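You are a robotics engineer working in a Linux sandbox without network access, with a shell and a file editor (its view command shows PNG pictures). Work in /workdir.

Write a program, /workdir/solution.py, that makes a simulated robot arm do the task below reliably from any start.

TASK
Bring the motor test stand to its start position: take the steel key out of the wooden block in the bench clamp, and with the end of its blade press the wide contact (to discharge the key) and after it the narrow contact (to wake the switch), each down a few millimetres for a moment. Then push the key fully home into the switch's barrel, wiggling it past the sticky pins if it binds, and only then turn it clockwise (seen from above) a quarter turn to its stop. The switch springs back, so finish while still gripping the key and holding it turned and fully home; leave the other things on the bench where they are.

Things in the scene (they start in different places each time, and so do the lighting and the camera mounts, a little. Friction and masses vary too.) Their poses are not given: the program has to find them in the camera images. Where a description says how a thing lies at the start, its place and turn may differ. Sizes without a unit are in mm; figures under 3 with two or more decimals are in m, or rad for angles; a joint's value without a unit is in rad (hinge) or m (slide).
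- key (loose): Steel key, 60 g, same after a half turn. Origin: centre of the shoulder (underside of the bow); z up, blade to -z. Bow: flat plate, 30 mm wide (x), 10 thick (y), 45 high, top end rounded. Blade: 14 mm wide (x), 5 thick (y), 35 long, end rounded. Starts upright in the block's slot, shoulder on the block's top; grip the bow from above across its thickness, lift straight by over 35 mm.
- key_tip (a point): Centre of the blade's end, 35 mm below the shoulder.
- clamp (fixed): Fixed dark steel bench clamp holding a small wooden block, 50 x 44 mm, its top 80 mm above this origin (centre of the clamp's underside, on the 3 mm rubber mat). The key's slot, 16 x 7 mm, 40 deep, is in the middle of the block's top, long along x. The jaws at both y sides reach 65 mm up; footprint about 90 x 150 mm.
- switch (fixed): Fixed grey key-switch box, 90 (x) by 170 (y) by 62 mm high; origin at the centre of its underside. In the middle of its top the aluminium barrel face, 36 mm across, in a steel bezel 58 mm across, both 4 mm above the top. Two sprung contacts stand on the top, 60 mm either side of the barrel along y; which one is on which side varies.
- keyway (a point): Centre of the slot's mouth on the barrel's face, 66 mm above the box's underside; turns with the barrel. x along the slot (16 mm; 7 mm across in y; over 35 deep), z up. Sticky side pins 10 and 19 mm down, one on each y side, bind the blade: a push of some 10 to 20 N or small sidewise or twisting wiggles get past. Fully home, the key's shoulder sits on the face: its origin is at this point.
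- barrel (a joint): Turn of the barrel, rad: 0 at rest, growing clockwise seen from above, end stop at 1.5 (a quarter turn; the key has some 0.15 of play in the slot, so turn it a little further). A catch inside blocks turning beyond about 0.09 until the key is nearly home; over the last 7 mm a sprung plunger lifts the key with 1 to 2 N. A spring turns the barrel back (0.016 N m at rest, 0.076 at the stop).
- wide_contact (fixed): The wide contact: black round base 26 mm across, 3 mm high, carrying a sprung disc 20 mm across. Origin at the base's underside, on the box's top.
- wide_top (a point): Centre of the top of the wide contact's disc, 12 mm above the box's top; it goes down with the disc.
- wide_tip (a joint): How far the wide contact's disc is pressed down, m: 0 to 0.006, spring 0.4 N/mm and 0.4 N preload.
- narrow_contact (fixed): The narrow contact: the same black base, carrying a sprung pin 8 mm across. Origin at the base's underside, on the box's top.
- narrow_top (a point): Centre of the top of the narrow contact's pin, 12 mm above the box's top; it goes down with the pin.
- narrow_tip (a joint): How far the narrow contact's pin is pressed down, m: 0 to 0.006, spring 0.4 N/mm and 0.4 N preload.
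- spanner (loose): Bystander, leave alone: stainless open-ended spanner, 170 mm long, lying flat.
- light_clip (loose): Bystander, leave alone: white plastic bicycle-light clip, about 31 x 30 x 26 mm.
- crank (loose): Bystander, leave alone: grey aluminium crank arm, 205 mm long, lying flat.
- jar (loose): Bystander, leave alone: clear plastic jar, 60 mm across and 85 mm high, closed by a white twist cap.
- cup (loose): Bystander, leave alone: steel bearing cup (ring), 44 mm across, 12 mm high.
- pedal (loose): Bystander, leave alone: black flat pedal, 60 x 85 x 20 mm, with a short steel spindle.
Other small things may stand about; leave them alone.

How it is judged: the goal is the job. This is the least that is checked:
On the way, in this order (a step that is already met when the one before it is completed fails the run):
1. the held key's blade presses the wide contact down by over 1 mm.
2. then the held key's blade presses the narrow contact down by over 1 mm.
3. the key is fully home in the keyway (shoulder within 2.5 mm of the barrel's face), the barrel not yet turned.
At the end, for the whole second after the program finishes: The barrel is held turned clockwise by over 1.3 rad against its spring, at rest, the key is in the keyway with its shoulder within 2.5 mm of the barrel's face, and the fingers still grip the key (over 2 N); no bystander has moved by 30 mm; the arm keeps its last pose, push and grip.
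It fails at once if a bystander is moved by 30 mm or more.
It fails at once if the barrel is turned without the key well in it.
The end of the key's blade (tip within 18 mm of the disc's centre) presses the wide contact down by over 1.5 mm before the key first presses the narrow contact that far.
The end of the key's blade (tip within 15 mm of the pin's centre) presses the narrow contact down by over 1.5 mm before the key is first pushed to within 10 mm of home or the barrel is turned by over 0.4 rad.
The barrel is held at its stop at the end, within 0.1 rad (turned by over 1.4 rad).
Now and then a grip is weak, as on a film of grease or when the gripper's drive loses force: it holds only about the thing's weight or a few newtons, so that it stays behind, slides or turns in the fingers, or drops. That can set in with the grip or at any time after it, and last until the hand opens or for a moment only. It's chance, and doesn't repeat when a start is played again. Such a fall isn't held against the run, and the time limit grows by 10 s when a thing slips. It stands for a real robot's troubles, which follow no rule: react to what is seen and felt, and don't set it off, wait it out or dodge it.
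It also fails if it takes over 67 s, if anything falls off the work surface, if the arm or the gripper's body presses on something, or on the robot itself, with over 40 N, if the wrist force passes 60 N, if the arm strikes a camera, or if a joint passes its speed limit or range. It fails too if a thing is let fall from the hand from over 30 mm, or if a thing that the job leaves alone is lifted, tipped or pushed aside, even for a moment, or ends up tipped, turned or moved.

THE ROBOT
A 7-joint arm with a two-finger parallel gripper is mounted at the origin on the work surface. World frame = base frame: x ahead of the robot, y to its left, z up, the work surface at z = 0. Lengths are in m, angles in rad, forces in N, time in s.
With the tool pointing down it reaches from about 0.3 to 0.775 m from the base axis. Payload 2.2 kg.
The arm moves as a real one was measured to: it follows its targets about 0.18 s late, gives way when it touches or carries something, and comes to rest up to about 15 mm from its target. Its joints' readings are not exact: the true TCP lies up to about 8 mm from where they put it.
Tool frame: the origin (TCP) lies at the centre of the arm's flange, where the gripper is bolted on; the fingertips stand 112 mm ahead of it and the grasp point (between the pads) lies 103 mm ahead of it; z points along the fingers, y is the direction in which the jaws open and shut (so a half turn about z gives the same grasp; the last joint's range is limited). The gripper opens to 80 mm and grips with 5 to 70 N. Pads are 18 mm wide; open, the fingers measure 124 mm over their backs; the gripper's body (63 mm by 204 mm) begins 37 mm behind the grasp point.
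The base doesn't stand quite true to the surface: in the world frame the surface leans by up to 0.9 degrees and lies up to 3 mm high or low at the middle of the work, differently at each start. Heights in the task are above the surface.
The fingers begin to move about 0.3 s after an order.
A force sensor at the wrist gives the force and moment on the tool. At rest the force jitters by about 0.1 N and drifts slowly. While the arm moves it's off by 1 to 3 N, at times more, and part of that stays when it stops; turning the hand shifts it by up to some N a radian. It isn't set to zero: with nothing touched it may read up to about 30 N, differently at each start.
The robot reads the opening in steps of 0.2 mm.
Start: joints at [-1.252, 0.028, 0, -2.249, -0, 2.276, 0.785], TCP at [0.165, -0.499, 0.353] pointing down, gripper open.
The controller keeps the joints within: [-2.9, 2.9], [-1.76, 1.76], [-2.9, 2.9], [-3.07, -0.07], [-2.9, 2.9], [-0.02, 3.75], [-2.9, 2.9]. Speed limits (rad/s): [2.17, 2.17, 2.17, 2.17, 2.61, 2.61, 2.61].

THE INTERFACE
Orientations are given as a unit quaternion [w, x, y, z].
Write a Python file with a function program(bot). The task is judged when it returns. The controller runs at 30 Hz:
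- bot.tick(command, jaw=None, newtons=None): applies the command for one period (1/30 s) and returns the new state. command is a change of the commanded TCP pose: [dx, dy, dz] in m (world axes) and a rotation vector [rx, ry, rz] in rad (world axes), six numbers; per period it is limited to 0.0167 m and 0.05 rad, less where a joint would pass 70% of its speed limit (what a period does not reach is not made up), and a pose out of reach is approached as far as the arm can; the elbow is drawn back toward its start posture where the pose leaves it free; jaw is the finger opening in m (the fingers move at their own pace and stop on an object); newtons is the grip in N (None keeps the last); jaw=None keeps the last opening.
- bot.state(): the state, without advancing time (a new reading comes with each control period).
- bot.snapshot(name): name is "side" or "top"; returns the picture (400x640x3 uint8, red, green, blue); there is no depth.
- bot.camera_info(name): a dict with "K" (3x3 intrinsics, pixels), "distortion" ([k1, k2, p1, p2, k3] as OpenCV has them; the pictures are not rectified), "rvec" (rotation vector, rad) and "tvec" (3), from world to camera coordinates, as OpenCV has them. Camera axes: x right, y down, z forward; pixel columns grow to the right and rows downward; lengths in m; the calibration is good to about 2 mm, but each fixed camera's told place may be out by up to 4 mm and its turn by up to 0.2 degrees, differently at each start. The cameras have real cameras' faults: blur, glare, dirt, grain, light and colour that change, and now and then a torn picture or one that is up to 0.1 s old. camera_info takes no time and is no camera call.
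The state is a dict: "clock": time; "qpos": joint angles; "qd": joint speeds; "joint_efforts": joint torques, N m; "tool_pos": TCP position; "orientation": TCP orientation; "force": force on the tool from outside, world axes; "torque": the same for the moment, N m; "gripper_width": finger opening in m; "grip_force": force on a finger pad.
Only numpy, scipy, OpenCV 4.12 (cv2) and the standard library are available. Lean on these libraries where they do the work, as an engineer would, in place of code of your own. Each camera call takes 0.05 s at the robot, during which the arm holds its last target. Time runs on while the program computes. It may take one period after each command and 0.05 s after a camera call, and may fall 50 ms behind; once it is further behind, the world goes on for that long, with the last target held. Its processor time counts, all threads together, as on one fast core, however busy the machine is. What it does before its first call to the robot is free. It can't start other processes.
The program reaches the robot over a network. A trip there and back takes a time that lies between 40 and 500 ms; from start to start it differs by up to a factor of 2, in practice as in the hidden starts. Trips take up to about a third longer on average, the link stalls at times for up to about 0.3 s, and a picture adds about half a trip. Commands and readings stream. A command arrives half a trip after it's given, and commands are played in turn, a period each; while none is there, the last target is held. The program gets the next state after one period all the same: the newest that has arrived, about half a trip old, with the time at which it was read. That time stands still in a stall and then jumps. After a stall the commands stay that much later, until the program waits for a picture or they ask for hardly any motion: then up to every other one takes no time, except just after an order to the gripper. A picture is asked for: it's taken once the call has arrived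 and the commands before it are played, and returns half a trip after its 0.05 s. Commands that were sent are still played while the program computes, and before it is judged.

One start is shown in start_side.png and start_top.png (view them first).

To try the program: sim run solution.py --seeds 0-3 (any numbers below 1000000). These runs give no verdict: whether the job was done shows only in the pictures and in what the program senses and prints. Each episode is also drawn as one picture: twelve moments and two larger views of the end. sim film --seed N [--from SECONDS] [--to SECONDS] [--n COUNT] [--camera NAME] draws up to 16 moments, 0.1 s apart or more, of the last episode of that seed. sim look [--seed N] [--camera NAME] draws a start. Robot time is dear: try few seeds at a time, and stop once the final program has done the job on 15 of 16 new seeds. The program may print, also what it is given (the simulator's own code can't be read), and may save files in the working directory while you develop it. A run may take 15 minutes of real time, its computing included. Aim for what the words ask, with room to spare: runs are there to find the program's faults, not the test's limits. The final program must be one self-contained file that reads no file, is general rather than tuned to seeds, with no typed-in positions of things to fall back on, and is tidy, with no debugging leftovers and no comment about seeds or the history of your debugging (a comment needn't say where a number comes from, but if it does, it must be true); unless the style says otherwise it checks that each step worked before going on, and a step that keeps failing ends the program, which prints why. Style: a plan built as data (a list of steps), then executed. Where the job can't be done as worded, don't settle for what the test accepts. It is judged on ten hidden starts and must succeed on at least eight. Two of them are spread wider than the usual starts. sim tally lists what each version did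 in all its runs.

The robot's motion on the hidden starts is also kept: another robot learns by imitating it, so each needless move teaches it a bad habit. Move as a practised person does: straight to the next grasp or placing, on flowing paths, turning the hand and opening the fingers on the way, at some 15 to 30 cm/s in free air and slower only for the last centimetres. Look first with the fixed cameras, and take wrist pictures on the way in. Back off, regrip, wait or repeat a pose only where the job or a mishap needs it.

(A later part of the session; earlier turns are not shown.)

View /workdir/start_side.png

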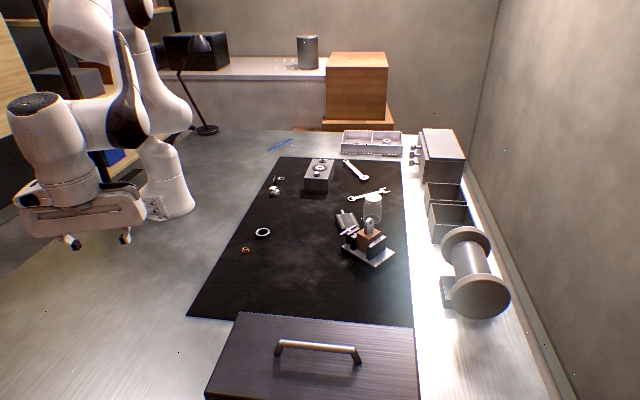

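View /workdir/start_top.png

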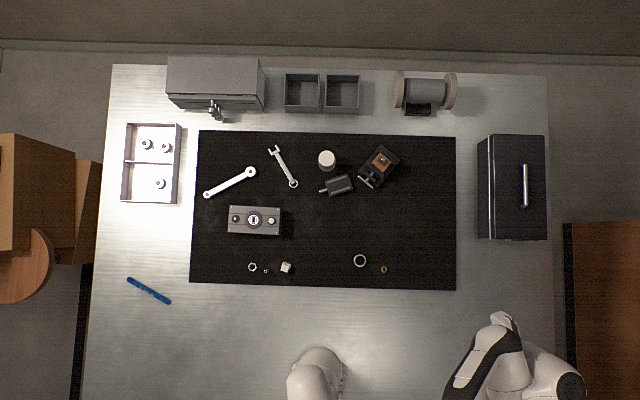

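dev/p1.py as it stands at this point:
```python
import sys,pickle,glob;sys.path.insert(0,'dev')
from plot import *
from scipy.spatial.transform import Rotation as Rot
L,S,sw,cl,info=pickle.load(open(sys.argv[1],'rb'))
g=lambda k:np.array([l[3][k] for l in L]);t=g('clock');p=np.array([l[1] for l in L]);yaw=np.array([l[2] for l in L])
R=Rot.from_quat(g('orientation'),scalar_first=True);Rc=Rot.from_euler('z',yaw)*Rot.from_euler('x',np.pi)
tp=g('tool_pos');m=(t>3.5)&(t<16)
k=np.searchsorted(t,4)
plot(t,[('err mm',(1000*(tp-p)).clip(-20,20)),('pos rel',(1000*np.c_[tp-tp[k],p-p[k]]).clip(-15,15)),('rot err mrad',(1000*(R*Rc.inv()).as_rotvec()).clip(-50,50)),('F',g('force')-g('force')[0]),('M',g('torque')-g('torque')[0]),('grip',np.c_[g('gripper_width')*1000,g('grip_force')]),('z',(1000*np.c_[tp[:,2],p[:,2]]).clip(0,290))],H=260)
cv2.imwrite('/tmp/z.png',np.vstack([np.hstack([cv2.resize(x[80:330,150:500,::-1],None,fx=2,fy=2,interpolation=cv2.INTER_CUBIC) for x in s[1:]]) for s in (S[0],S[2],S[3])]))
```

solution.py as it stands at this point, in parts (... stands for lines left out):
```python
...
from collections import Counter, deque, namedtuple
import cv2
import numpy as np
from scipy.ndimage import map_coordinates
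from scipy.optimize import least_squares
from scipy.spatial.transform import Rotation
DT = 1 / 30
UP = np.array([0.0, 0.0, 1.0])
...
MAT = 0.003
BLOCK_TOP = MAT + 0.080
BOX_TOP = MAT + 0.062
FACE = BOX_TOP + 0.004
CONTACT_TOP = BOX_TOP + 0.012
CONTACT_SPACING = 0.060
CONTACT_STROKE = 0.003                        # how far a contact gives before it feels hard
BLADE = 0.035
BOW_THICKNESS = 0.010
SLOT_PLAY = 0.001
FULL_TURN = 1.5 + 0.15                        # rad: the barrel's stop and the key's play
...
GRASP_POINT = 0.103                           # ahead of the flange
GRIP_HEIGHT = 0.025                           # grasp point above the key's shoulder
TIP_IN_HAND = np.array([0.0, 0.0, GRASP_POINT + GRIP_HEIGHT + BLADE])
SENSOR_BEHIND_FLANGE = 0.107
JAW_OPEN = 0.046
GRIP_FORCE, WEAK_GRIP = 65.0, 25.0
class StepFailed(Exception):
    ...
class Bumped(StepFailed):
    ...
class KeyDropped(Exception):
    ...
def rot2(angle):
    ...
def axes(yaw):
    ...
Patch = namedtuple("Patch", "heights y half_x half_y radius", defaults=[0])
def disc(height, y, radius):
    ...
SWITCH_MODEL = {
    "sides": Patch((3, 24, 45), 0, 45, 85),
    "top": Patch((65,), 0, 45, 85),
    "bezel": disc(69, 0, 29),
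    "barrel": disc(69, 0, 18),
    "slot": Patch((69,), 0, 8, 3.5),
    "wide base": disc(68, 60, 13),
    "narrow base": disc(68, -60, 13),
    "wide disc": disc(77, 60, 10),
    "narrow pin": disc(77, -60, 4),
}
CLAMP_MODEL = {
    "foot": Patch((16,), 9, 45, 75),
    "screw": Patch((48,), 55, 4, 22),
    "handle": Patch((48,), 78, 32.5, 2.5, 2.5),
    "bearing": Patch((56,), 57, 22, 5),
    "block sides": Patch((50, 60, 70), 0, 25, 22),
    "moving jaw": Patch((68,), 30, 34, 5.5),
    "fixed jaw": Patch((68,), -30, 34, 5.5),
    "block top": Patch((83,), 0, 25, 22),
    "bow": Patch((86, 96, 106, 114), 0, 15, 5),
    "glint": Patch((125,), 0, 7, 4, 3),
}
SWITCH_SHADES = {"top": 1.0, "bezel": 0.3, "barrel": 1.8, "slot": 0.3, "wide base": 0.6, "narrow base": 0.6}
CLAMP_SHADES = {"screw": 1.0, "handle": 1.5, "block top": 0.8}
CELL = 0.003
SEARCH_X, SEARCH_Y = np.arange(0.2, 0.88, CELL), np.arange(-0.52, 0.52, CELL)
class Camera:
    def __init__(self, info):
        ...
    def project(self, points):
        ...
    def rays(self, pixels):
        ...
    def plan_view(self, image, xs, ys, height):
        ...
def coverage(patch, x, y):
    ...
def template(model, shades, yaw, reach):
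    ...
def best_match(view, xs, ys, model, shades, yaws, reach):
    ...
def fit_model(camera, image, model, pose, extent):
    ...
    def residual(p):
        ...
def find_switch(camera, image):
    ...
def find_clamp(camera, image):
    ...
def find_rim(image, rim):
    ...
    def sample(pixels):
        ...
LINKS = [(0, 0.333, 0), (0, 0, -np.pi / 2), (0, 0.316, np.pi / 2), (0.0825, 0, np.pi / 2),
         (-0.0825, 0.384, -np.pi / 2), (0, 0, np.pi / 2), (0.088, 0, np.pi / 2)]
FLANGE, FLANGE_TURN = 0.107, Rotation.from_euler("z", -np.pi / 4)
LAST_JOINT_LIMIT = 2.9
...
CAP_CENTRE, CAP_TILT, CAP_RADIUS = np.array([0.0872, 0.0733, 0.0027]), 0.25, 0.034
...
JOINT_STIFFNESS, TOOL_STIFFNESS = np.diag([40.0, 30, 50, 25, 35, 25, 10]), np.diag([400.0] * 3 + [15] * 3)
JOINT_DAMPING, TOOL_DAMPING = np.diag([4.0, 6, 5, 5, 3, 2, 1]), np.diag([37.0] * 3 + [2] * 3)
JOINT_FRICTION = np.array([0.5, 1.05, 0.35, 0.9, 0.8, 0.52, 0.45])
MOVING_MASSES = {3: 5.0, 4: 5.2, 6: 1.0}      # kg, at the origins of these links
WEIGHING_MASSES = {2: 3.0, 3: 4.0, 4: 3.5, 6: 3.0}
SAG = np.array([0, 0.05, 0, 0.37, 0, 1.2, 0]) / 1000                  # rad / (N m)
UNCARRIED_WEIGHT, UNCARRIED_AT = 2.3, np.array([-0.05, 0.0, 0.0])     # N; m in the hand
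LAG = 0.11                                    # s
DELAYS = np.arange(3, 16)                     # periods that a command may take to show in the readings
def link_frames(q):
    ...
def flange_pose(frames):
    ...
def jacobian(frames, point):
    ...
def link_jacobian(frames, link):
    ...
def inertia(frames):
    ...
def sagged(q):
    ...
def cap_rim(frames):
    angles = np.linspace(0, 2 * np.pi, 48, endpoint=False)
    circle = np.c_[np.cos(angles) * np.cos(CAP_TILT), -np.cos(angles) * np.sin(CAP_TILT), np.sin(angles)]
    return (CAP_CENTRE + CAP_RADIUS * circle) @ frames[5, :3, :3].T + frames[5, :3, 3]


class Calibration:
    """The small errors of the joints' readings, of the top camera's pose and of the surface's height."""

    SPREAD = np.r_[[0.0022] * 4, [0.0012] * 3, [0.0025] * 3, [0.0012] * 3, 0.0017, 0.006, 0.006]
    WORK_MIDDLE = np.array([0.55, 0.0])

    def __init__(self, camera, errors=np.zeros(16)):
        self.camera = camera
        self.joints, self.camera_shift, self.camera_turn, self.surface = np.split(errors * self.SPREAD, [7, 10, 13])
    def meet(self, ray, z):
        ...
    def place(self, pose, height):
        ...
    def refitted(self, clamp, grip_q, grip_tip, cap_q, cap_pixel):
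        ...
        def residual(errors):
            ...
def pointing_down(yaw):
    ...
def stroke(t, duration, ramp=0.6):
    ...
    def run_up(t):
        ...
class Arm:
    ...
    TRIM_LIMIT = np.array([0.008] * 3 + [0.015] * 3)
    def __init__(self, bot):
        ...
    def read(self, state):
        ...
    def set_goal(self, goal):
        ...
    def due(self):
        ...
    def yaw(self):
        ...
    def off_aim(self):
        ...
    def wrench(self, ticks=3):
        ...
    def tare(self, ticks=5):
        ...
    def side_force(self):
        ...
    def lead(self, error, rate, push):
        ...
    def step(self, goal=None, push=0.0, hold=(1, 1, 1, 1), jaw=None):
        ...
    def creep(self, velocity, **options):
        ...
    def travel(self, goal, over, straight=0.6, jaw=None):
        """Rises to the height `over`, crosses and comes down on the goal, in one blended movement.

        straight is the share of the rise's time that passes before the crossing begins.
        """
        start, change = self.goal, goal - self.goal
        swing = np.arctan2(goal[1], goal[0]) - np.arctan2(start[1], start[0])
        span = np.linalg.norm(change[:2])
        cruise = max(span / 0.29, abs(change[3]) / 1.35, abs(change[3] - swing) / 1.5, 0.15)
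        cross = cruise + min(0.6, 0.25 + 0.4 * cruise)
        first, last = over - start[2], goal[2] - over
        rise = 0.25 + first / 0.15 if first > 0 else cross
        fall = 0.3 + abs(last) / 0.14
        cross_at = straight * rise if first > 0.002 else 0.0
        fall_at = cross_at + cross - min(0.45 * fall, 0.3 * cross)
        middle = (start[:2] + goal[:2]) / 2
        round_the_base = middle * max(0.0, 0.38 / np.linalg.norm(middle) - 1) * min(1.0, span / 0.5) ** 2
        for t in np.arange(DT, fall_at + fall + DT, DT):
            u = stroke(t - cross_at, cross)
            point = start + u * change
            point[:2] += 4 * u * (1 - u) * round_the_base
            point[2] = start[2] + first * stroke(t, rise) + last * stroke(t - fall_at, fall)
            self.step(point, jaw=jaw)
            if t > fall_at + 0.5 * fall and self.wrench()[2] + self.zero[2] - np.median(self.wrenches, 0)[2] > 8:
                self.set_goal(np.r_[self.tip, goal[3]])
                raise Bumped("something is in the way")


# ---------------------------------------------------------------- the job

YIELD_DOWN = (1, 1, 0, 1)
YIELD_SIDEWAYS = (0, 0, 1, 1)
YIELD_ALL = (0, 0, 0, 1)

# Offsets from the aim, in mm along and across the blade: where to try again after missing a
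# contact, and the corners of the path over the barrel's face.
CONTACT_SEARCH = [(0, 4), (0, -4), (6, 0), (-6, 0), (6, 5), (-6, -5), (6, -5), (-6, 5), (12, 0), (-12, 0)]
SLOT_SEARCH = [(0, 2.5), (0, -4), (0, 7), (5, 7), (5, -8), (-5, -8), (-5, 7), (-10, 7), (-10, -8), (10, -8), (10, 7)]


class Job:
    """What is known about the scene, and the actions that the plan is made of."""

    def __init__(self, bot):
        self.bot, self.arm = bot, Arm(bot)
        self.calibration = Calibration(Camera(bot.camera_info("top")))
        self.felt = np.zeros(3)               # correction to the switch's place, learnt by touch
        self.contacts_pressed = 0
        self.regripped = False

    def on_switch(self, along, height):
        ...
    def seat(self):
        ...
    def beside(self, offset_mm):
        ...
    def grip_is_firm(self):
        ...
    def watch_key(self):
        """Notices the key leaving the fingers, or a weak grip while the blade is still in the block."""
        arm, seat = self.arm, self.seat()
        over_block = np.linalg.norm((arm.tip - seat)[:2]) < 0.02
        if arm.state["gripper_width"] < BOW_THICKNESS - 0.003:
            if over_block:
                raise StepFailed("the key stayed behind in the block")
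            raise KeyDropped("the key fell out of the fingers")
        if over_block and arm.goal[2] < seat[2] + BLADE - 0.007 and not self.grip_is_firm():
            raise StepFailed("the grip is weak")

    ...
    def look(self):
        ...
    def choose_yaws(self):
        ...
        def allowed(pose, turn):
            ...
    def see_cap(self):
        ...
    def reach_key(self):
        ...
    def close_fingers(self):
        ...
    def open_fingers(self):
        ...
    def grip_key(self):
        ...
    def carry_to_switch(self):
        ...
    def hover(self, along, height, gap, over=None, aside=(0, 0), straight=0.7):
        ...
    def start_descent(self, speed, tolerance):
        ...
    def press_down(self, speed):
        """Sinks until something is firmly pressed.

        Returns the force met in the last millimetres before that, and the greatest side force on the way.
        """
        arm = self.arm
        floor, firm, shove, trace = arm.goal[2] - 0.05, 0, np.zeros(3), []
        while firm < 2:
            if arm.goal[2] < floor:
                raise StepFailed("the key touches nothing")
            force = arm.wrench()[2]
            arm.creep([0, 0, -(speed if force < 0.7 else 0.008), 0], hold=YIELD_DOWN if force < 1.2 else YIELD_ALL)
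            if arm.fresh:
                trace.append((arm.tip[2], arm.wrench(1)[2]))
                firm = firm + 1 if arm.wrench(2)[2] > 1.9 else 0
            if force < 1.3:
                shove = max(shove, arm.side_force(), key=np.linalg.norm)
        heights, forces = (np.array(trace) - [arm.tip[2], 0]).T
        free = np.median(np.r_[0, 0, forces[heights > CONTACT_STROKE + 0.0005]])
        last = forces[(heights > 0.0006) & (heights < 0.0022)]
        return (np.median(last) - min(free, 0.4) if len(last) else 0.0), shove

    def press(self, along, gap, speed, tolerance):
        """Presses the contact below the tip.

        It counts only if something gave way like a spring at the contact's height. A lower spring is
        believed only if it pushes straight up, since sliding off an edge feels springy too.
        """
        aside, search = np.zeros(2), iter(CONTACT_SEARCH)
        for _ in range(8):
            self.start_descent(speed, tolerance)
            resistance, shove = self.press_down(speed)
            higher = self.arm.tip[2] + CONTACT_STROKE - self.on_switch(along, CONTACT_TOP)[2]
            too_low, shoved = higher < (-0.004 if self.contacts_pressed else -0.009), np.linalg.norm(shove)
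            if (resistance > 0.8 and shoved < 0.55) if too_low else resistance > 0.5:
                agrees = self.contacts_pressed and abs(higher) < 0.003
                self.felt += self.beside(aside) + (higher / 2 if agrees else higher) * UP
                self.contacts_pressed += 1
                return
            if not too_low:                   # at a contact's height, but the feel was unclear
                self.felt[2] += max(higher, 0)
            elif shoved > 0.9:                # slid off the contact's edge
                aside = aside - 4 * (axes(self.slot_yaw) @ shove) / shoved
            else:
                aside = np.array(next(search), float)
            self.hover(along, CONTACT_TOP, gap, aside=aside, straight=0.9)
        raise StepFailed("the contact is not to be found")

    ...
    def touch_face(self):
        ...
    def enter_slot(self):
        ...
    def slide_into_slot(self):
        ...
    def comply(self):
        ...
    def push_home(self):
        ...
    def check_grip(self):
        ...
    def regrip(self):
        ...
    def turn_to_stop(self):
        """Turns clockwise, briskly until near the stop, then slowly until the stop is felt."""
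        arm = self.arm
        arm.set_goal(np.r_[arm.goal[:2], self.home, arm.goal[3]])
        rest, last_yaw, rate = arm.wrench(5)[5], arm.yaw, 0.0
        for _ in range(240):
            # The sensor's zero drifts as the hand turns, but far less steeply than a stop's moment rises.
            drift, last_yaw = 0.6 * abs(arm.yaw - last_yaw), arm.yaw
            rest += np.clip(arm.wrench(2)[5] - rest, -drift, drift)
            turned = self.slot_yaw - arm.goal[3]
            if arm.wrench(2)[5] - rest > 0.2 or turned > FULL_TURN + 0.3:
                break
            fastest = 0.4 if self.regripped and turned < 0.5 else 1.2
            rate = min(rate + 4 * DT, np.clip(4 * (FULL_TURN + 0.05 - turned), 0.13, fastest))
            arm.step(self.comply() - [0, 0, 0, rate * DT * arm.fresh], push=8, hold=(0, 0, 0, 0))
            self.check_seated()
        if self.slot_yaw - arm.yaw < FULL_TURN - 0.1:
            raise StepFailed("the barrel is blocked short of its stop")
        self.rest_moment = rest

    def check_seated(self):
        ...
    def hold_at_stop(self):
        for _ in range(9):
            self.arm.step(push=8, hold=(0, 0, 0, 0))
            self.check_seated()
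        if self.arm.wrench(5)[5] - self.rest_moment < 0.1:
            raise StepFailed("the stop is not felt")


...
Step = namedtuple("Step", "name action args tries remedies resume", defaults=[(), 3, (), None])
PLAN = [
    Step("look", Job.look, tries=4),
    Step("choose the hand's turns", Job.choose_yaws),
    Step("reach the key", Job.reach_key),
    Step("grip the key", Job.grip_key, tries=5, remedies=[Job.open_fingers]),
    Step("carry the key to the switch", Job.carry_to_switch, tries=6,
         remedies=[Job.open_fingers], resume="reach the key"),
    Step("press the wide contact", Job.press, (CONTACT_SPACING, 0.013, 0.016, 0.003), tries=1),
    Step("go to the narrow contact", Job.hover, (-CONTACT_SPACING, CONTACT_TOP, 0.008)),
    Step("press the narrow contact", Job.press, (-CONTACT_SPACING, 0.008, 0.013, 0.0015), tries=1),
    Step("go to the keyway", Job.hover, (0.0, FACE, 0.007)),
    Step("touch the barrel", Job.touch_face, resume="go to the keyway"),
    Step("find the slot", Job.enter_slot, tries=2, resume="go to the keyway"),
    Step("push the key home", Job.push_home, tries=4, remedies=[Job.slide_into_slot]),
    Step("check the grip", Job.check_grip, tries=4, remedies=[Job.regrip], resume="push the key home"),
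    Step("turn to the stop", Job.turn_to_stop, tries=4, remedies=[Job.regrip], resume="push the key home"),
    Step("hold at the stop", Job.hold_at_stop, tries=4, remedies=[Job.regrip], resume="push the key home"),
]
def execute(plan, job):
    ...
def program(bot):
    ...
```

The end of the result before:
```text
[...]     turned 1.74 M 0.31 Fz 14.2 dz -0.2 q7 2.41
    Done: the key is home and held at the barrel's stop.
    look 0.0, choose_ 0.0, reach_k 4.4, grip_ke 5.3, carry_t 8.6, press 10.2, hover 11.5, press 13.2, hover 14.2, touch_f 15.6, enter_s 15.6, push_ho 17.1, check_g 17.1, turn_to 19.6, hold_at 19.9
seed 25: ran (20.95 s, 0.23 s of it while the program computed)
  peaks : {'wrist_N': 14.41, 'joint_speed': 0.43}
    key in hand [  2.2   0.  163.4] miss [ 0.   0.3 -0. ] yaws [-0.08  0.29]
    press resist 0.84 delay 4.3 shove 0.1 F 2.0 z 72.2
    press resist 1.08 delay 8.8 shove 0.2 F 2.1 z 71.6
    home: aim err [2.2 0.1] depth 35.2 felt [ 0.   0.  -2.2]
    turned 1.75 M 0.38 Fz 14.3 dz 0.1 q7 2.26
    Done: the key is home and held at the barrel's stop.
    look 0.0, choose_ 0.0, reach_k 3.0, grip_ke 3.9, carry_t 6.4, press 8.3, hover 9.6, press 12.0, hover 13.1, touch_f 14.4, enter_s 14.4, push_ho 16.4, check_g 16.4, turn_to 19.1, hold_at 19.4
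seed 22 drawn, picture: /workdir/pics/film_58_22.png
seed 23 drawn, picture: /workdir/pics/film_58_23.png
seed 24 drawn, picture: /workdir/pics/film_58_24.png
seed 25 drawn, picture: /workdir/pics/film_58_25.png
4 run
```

```bash
cd /workdir; python3 - <<'E'
s=open('solution.py').read()
def rep(a,b):
    global s
    assert s.count(a)==1,a
    s=s.replace(a,b)
rep("seat[2] + BLADE - 0.007 and","seat[2] + 0.02 and")
rep("        fall_at = cross_at + cross - min(0.45 * fall, 0.3 * cross)\n","""        already_above = span < 0.008 and first <= 0.002
        fall_at = 0.0 if already_above else cross_at + cross - min(0.45 * fall, 0.3 * cross)
""")
rep("np.arange(DT, fall_at + fall + DT, DT)","np.arange(DT, max(fall_at + fall, cross) + DT, DT)")
rep("""            if t > fall_at + 0.5 * fall and self.wrench()[2] + self.zero[2] - np.median(self.wrenches, 0)[2] > 8:
""","""            jolt = self.wrench()[2] - (np.median(self.wrenches, axis=0) - self.zero)[2]
            if t > fall_at + 0.5 * fall and jolt > 8:
""")
rep("arm.yaw < FULL_TURN - 0.1:","arm.yaw < FULL_TURN - 0.02:")
rep("else resistance > 0.5:","else resistance > 0.42:")
rep("        for _ in range(8):\n            self.start_descent","        for attempt in range(len(CONTACT_SEARCH)):\n            self.start_descent")
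rep("""            if not too_low:                   # at a contact's height, but the feel was unclear
""","""            if higher > 0.002 or (attempt == 0 and not too_low):      # touched early, so the feel was unclear
""")
rep("            elif shoved > 0.9:                # slid off the contact's edge","            elif shoved > 0.9:                                        # slid off the contact's edge")
rep(", (-6, 5), (12, 0), (-12, 0)]",", (-6, 5), (12, 0)]".replace(", (12, 0)",""))
s=s.replace("YIELD_ALL","YIELD_TO_SLOT").replace("hold=(0, 0, 0, 0)","hold=YIELD_FULLY")
rep("hold=YIELD_DOWN if force < 1.2 else YIELD_TO_SLOT)","hold=hold)")
rep("            force = arm.wrench()[2]\n","            force = arm.wrench()[2]\n            hold = YIELD_DOWN if force < 1.2 else YIELD_TO_SLOT\n")
s=s.replace("YIELD_TO_SLOT","YIELD_IN_PLACE")
rep("YIELD_DOWN = (1, 1, 0, 1)","# Which of (x, y, z, yaw) stay servoed while the key touches something.\nYIELD_DOWN = (1, 1, 0, 1)")
rep("YIELD_IN_PLACE = (0, 0, 0, 1)\n","YIELD_IN_PLACE = (0, 0, 0, 1)\nYIELD_FULLY = (0, 0, 0, 0)\n")
rep("""        self.felt = np.zeros(3) ""","""        self.switch = self.clamp = None       # (x, y, yaw), as seen
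        self.grasp_yaw = self.slot_yaw = None
        self.face = self.home = None          # the tip's heights on the barrel's face and fully home
        self.rest_moment = None               # the moment about the vertical just short of the stop
        self.felt = np.zeros(3) """)
rep("    SPREAD = np.r_","    # Standard deviations: joints (rad), camera shift (m) and turn (rad), surface height (m) and slopes.\n    SPREAD = np.r_")
open('solution.py','w').write(s)
E
awk 'length>120' solution.py; tail -75 solution.py; sim run solution.py --seeds 100-107 | sed 's/(forces.*limit)//'
```

```text
            fastest = 0.4 if self.regripped and turned < 0.5 else 1.2
            rate = min(rate + 4 * DT, np.clip(4 * (FULL_TURN + 0.05 - turned), 0.13, fastest))
            arm.step(self.comply() - [0, 0, 0, rate * DT * arm.fresh], push=8, hold=YIELD_FULLY)
            self.check_seated()
        if self.slot_yaw - arm.yaw < FULL_TURN - 0.02:
            raise StepFailed("the barrel is blocked short of its stop")
        self.rest_moment = rest

    def check_seated(self):
        if not self.grip_is_firm():
            raise StepFailed("the grip is weak")
        if abs(self.arm.tip[2] - self.home) > 0.0025:
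            raise StepFailed("the key slides in the fingers or has come up")

    def hold_at_stop(self):
        for _ in range(9):
            self.arm.step(push=8, hold=YIELD_FULLY)
            self.check_seated()
        if self.arm.wrench(5)[5] - self.rest_moment < 0.1:
            raise StepFailed("the stop is not felt")


# ---------------------------------------------------------------- the plan

# When a step fails, its remedies are carried out and the plan goes on from `resume` (by default,
# the step itself). A step that has failed `tries` times ends the program.
Step = namedtuple("Step", "name action args tries remedies resume", defaults=[(), 3, (), None])

PLAN = [
    Step("look", Job.look, tries=4),
    Step("choose the hand's turns", Job.choose_yaws),
    Step("reach the key", Job.reach_key),
    Step("grip the key", Job.grip_key, tries=5, remedies=[Job.open_fingers]),
    Step("carry the key to the switch", Job.carry_to_switch, tries=6,
         remedies=[Job.open_fingers], resume="reach the key"),
    Step("press the wide contact", Job.press, (CONTACT_SPACING, 0.013, 0.016, 0.003), tries=1),
    Step("go to the narrow contact", Job.hover, (-CONTACT_SPACING, CONTACT_TOP, 0.008)),
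    Step("press the narrow contact", Job.press, (-CONTACT_SPACING, 0.008, 0.013, 0.0015), tries=1),
    Step("go to the keyway", Job.hover, (0.0, FACE, 0.007)),
    Step("touch the barrel", Job.touch_face, resume="go to the keyway"),
    Step("find the slot", Job.enter_slot, tries=2, resume="go to the keyway"),
    Step("push the key home", Job.push_home, tries=4, remedies=[Job.slide_into_slot]),
    Step("check the grip", Job.check_grip, tries=4, remedies=[Job.regrip], resume="push the key home"),
    Step("turn to the stop", Job.turn_to_stop, tries=4, remedies=[Job.regrip], resume="push the key home"),
    Step("hold at the stop", Job.hold_at_stop, tries=4, remedies=[Job.regrip], resume="push the key home"),
]


def execute(plan, job):
    names = [step.name for step in plan]
    failures, index, remedies = Counter(), 0, []
    while index < len(plan):
        step = plan[index]
        try:
            while remedies:
                remedies[0](job)
                remedies.pop(0)
            step.action(job, *step.args)
            index += 1
        except KeyDropped as reason:
            print(f"Stopped at '{step.name}': {reason}.")
            return
        except StepFailed as reason:
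            failures[step.name] += 1
            if failures[step.name] >= step.tries:
                print(f"Stopped at '{step.name}': {reason}.")
                return
            print(f"'{step.name}': {reason}; trying again.")
            if not remedies:
                index, remedies = names.index(step.resume or step.name), list(step.remedies)
    print("Done: the key is home and held at the barrel's stop.")


def program(bot):
    execute(PLAN, Job(bot))
seed 100: ran (19.99 s, 0.17 s of it while the program computed)
  peaks : {'wrist_N': 13.73, 'joint_speed': 0.43}
  printed:
    Done: the key is home and held at the barrel's stop.
seed 101: ran (24.15 s, 0.19 s of it while the program computed)
  peaks : {'wrist_N': 14.2, 'joint_speed': 0.43}
  printed:
    Done: the key is home and held at the barrel's stop.
seed 102: ran (23.89 s, 0.23 s of it while the program computed)
  peaks : {'wrist_N': 11.86, 'joint_speed': 0.43}
  printed:
    Done: the key is home and held at the barrel's stop.
seed 103: ran (23.59 s, 0.19 s of it while the program computed)
  peaks : {'wrist_N': 15.37, 'joint_speed': 0.44}
  printed:
    Done: the key is home and held at the barrel's stop.
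seed 104: ran (19.95 s, 0.17 s of it while the program computed)
  peaks : {'wrist_N': 10.59, 'joint_speed': 0.43}
  printed:
    Done: the key is home and held at the barrel's stop.
seed 105: ran (21.41 s, 0.23 s of it while the program computed)
  peaks : {'wrist_N': 13.32, 'joint_speed': 0.43}
  printed:
    Done: the key is home and held at the barrel's stop.
seed 106: ran (22.12 s, 0.23 s of it while the program computed)
  peaks : {'wrist_N': 14.0, 'joint_speed': 0.43}
  printed:
    Done: the key is home and held at the barrel's stop.
seed 107: ran (19.22 s, 0.23 s of it while the program computed)
  peaks : {'wrist_N': 15.29, 'joint_speed': 0.43}
  printed:
    Done: the key is home and held at the barrel's stop.
seed 100 drawn, picture: /workdir/pics/film_66_100.png
seed 101 drawn, picture: /workdir/pics/film_66_101.png
seed 102 drawn, picture: /workdir/pics/film_66_102.png
seed 103 drawn, picture: /workdir/pics/film_66_103.png
seed 104 drawn, picture: /workdir/pics/film_66_104.png
seed 105 drawn, picture: /workdir/pics/film_66_105.png
seed 106 drawn, picture: /workdir/pics/film_66_106.png
seed 107 drawn, picture: /workdir/pics/film_66_107.png
8 run
```

```bash
cd /workdir; sim run solution.py --seeds 108-115 | sed 's/(forces.*limit)//'; sim film --seed 102 --from 8 --to 24 --n 16 --camera side; python3 - <<'E'
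import cv2,glob,numpy as np
T=[]
for s in range(100,116):
    im=cv2.imread(glob.glob(f'pics/film_*_{s}.png')[0]);T.append(im[-450:,600:][100:400,120:520])
cv2.imwrite('/tmp/z.png',np.vstack([np.hstack(T[i:i+4]) for i in range(0,16,4)]))
E
```

View /tmp/z.png

```text
seed 108: ran (19.64 s, 0.24 s of it while the program computed)
  peaks : {'wrist_N': 13.44, 'joint_speed': 0.43}
  printed:
    Done: the key is home and held at the barrel's stop.
seed 109: ran (23.87 s, 0.15 s of it while the program computed)
  peaks : {'wrist_N': 11.66, 'joint_speed': 0.43}
  printed:
    Done: the key is home and held at the barrel's stop.
seed 110: ran (22.59 s, 0.16 s of it while the program computed)
  peaks : {'wrist_N': 14.3, 'joint_speed': 0.43}
  printed:
    Done: the key is home and held at the barrel's stop.
seed 111: ran (22.86 s, 0.24 s of it while the program computed)
  peaks : {'wrist_N': 13.29, 'joint_speed': 0.42}
  printed:
    Done: the key is home and held at the barrel's stop.
seed 112: ran (23.3 s, 0.17 s of it while the program computed)
  peaks : {'wrist_N': 12.46, 'joint_speed': 0.43}
  printed:
    'carry the key to the switch': the grip is weak; trying again.
    Done: the key is home and held at the barrel's stop.
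seed 113: ran (20.94 s, 0.17 s of it while the program computed)
  peaks : {'wrist_N': 12.22, 'joint_speed': 0.43}
  printed:
    Done: the key is home and held at the barrel's stop.
seed 114: ran (20.06 s, 0.23 s of it while the program computed)
  peaks : {'wrist_N': 13.46, 'joint_speed': 0.43}
  printed:
    Done: the key is home and held at the barrel's stop.
seed 115: ran (20.89 s, 0.21 s of it while the program computed)
  peaks : {'wrist_N': 15.58, 'joint_speed': 0.44}
  printed:
    Done: the key is home and held at the barrel's stop.
seed 108 drawn, picture: /workdir/pics/film_74_108.png
seed 109 drawn, picture: /workdir/pics/film_74_109.png
seed 110 drawn, picture: /workdir/pics/film_74_110.png
seed 111 drawn, picture: /workdir/pics/film_74_111.png
seed 112 drawn, picture: /workdir/pics/film_74_112.png
seed 113 drawn, picture: /workdir/pics/film_74_113.png
seed 114 drawn, picture: /workdir/pics/film_74_114.png
seed 115 drawn, picture: /workdir/pics/film_74_115.png
8 run
picture: /workdir/pics/part_0_102.png
```

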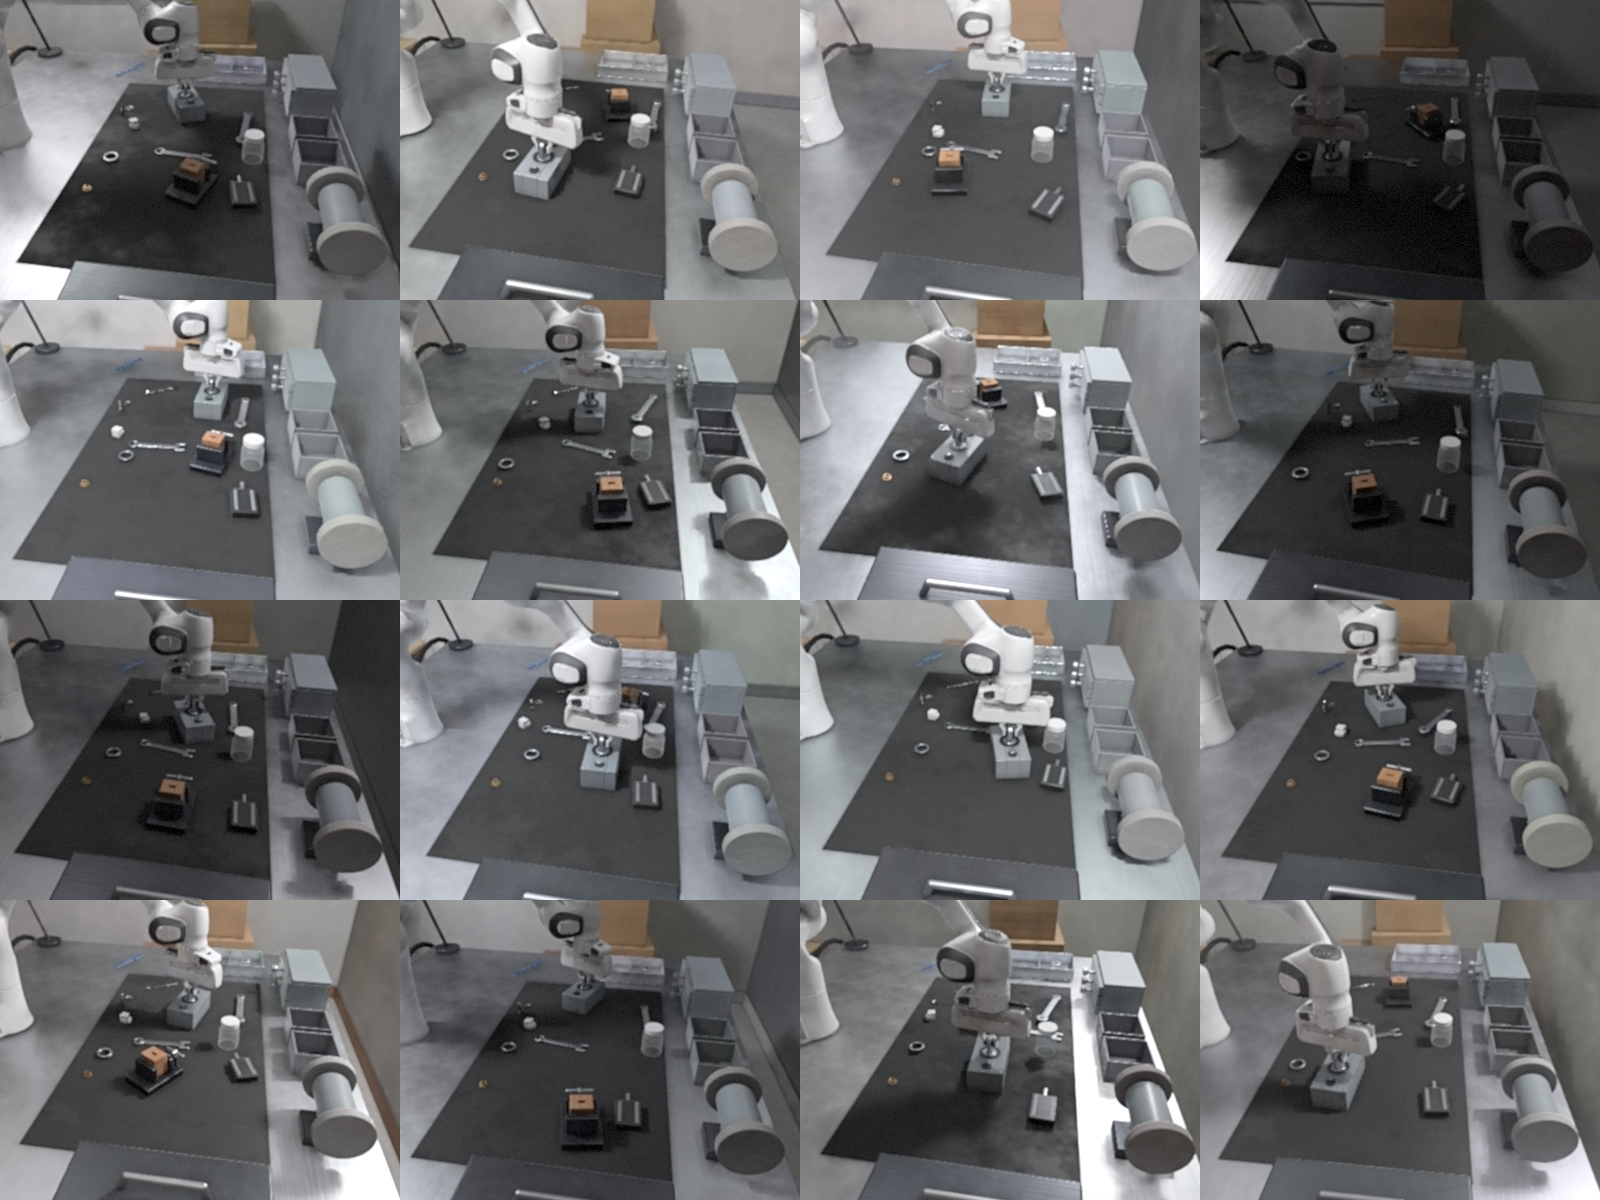

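```bash
cd /workdir; sim tally | tail -30; grep -n "print\|open(\|seed" solution.py
```

```text
versions 1-4: 28 runs
version 5, dev/run.py: 1 runs, on seeds 1; peak wrist force 32 N, highest fall 0 mm, largest shift of a thing to be left alone 0 mm
version 6, dev/run.py: 9 runs, on seeds 1-9; peak wrist force 45 N, highest fall 0 mm, largest shift of a thing to be left alone 0 mm
version 7, dev/run.py: 1 runs, on seeds 1; peak wrist force 15 N, highest fall 0 mm, largest shift of a thing to be left alone 0 mm
version 8, dev/run.py: 8 runs, on seeds 10-17; peak wrist force 16 N, highest fall 0 mm, largest shift of a thing to be left alone 0 mm
version 9, dev/run.py: 1 runs, on seeds 18; peak wrist force 17 N, highest fall 0 mm, largest shift of a thing to be left alone 0 mm
version 10, dev/run.py: 1 runs, on seeds 19; peak wrist force 24 N, highest fall 0 mm, largest shift of a thing to be left alone 0 mm
version 11, dev/run.py: 1 runs, on seeds 20; peak wrist force 14 N, highest fall 0 mm, largest shift of a thing to be left alone 0 mm
version 12, dev/run.py: 1 runs, on seeds 19; peak wrist force 14 N, highest fall 0 mm, largest shift of a thing to be left alone 0 mm
version 13, dev/run.py: 1 runs, on seeds 21; peak wrist force 21 N, highest fall 0 mm, largest shift of a thing to be left alone 0 mm
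version 14, dev/run.py: 1 runs, on seeds 21; peak wrist force 20 N, highest fall 0 mm, largest shift of a thing to be left alone 0 mm
version 15, dev/run.py: 5 runs, on seeds 6,22-25; peak wrist force 15 N, highest fall 0 mm, largest shift of a thing to be left alone 0 mm
version 16, solution.py as it stands: 16 runs, on seeds 100-115; peak wrist force 16 N, highest fall 0 mm, largest shift of a thing to be left alone 0 mm
862:            print(f"Stopped at '{step.name}': {reason}.")
867:                print(f"Stopped at '{step.name}': {reason}.")
869:            print(f"'{step.name}': {reason}; trying again.")
872:    print("Done: the key is home and held at the barrel's stop.")
```

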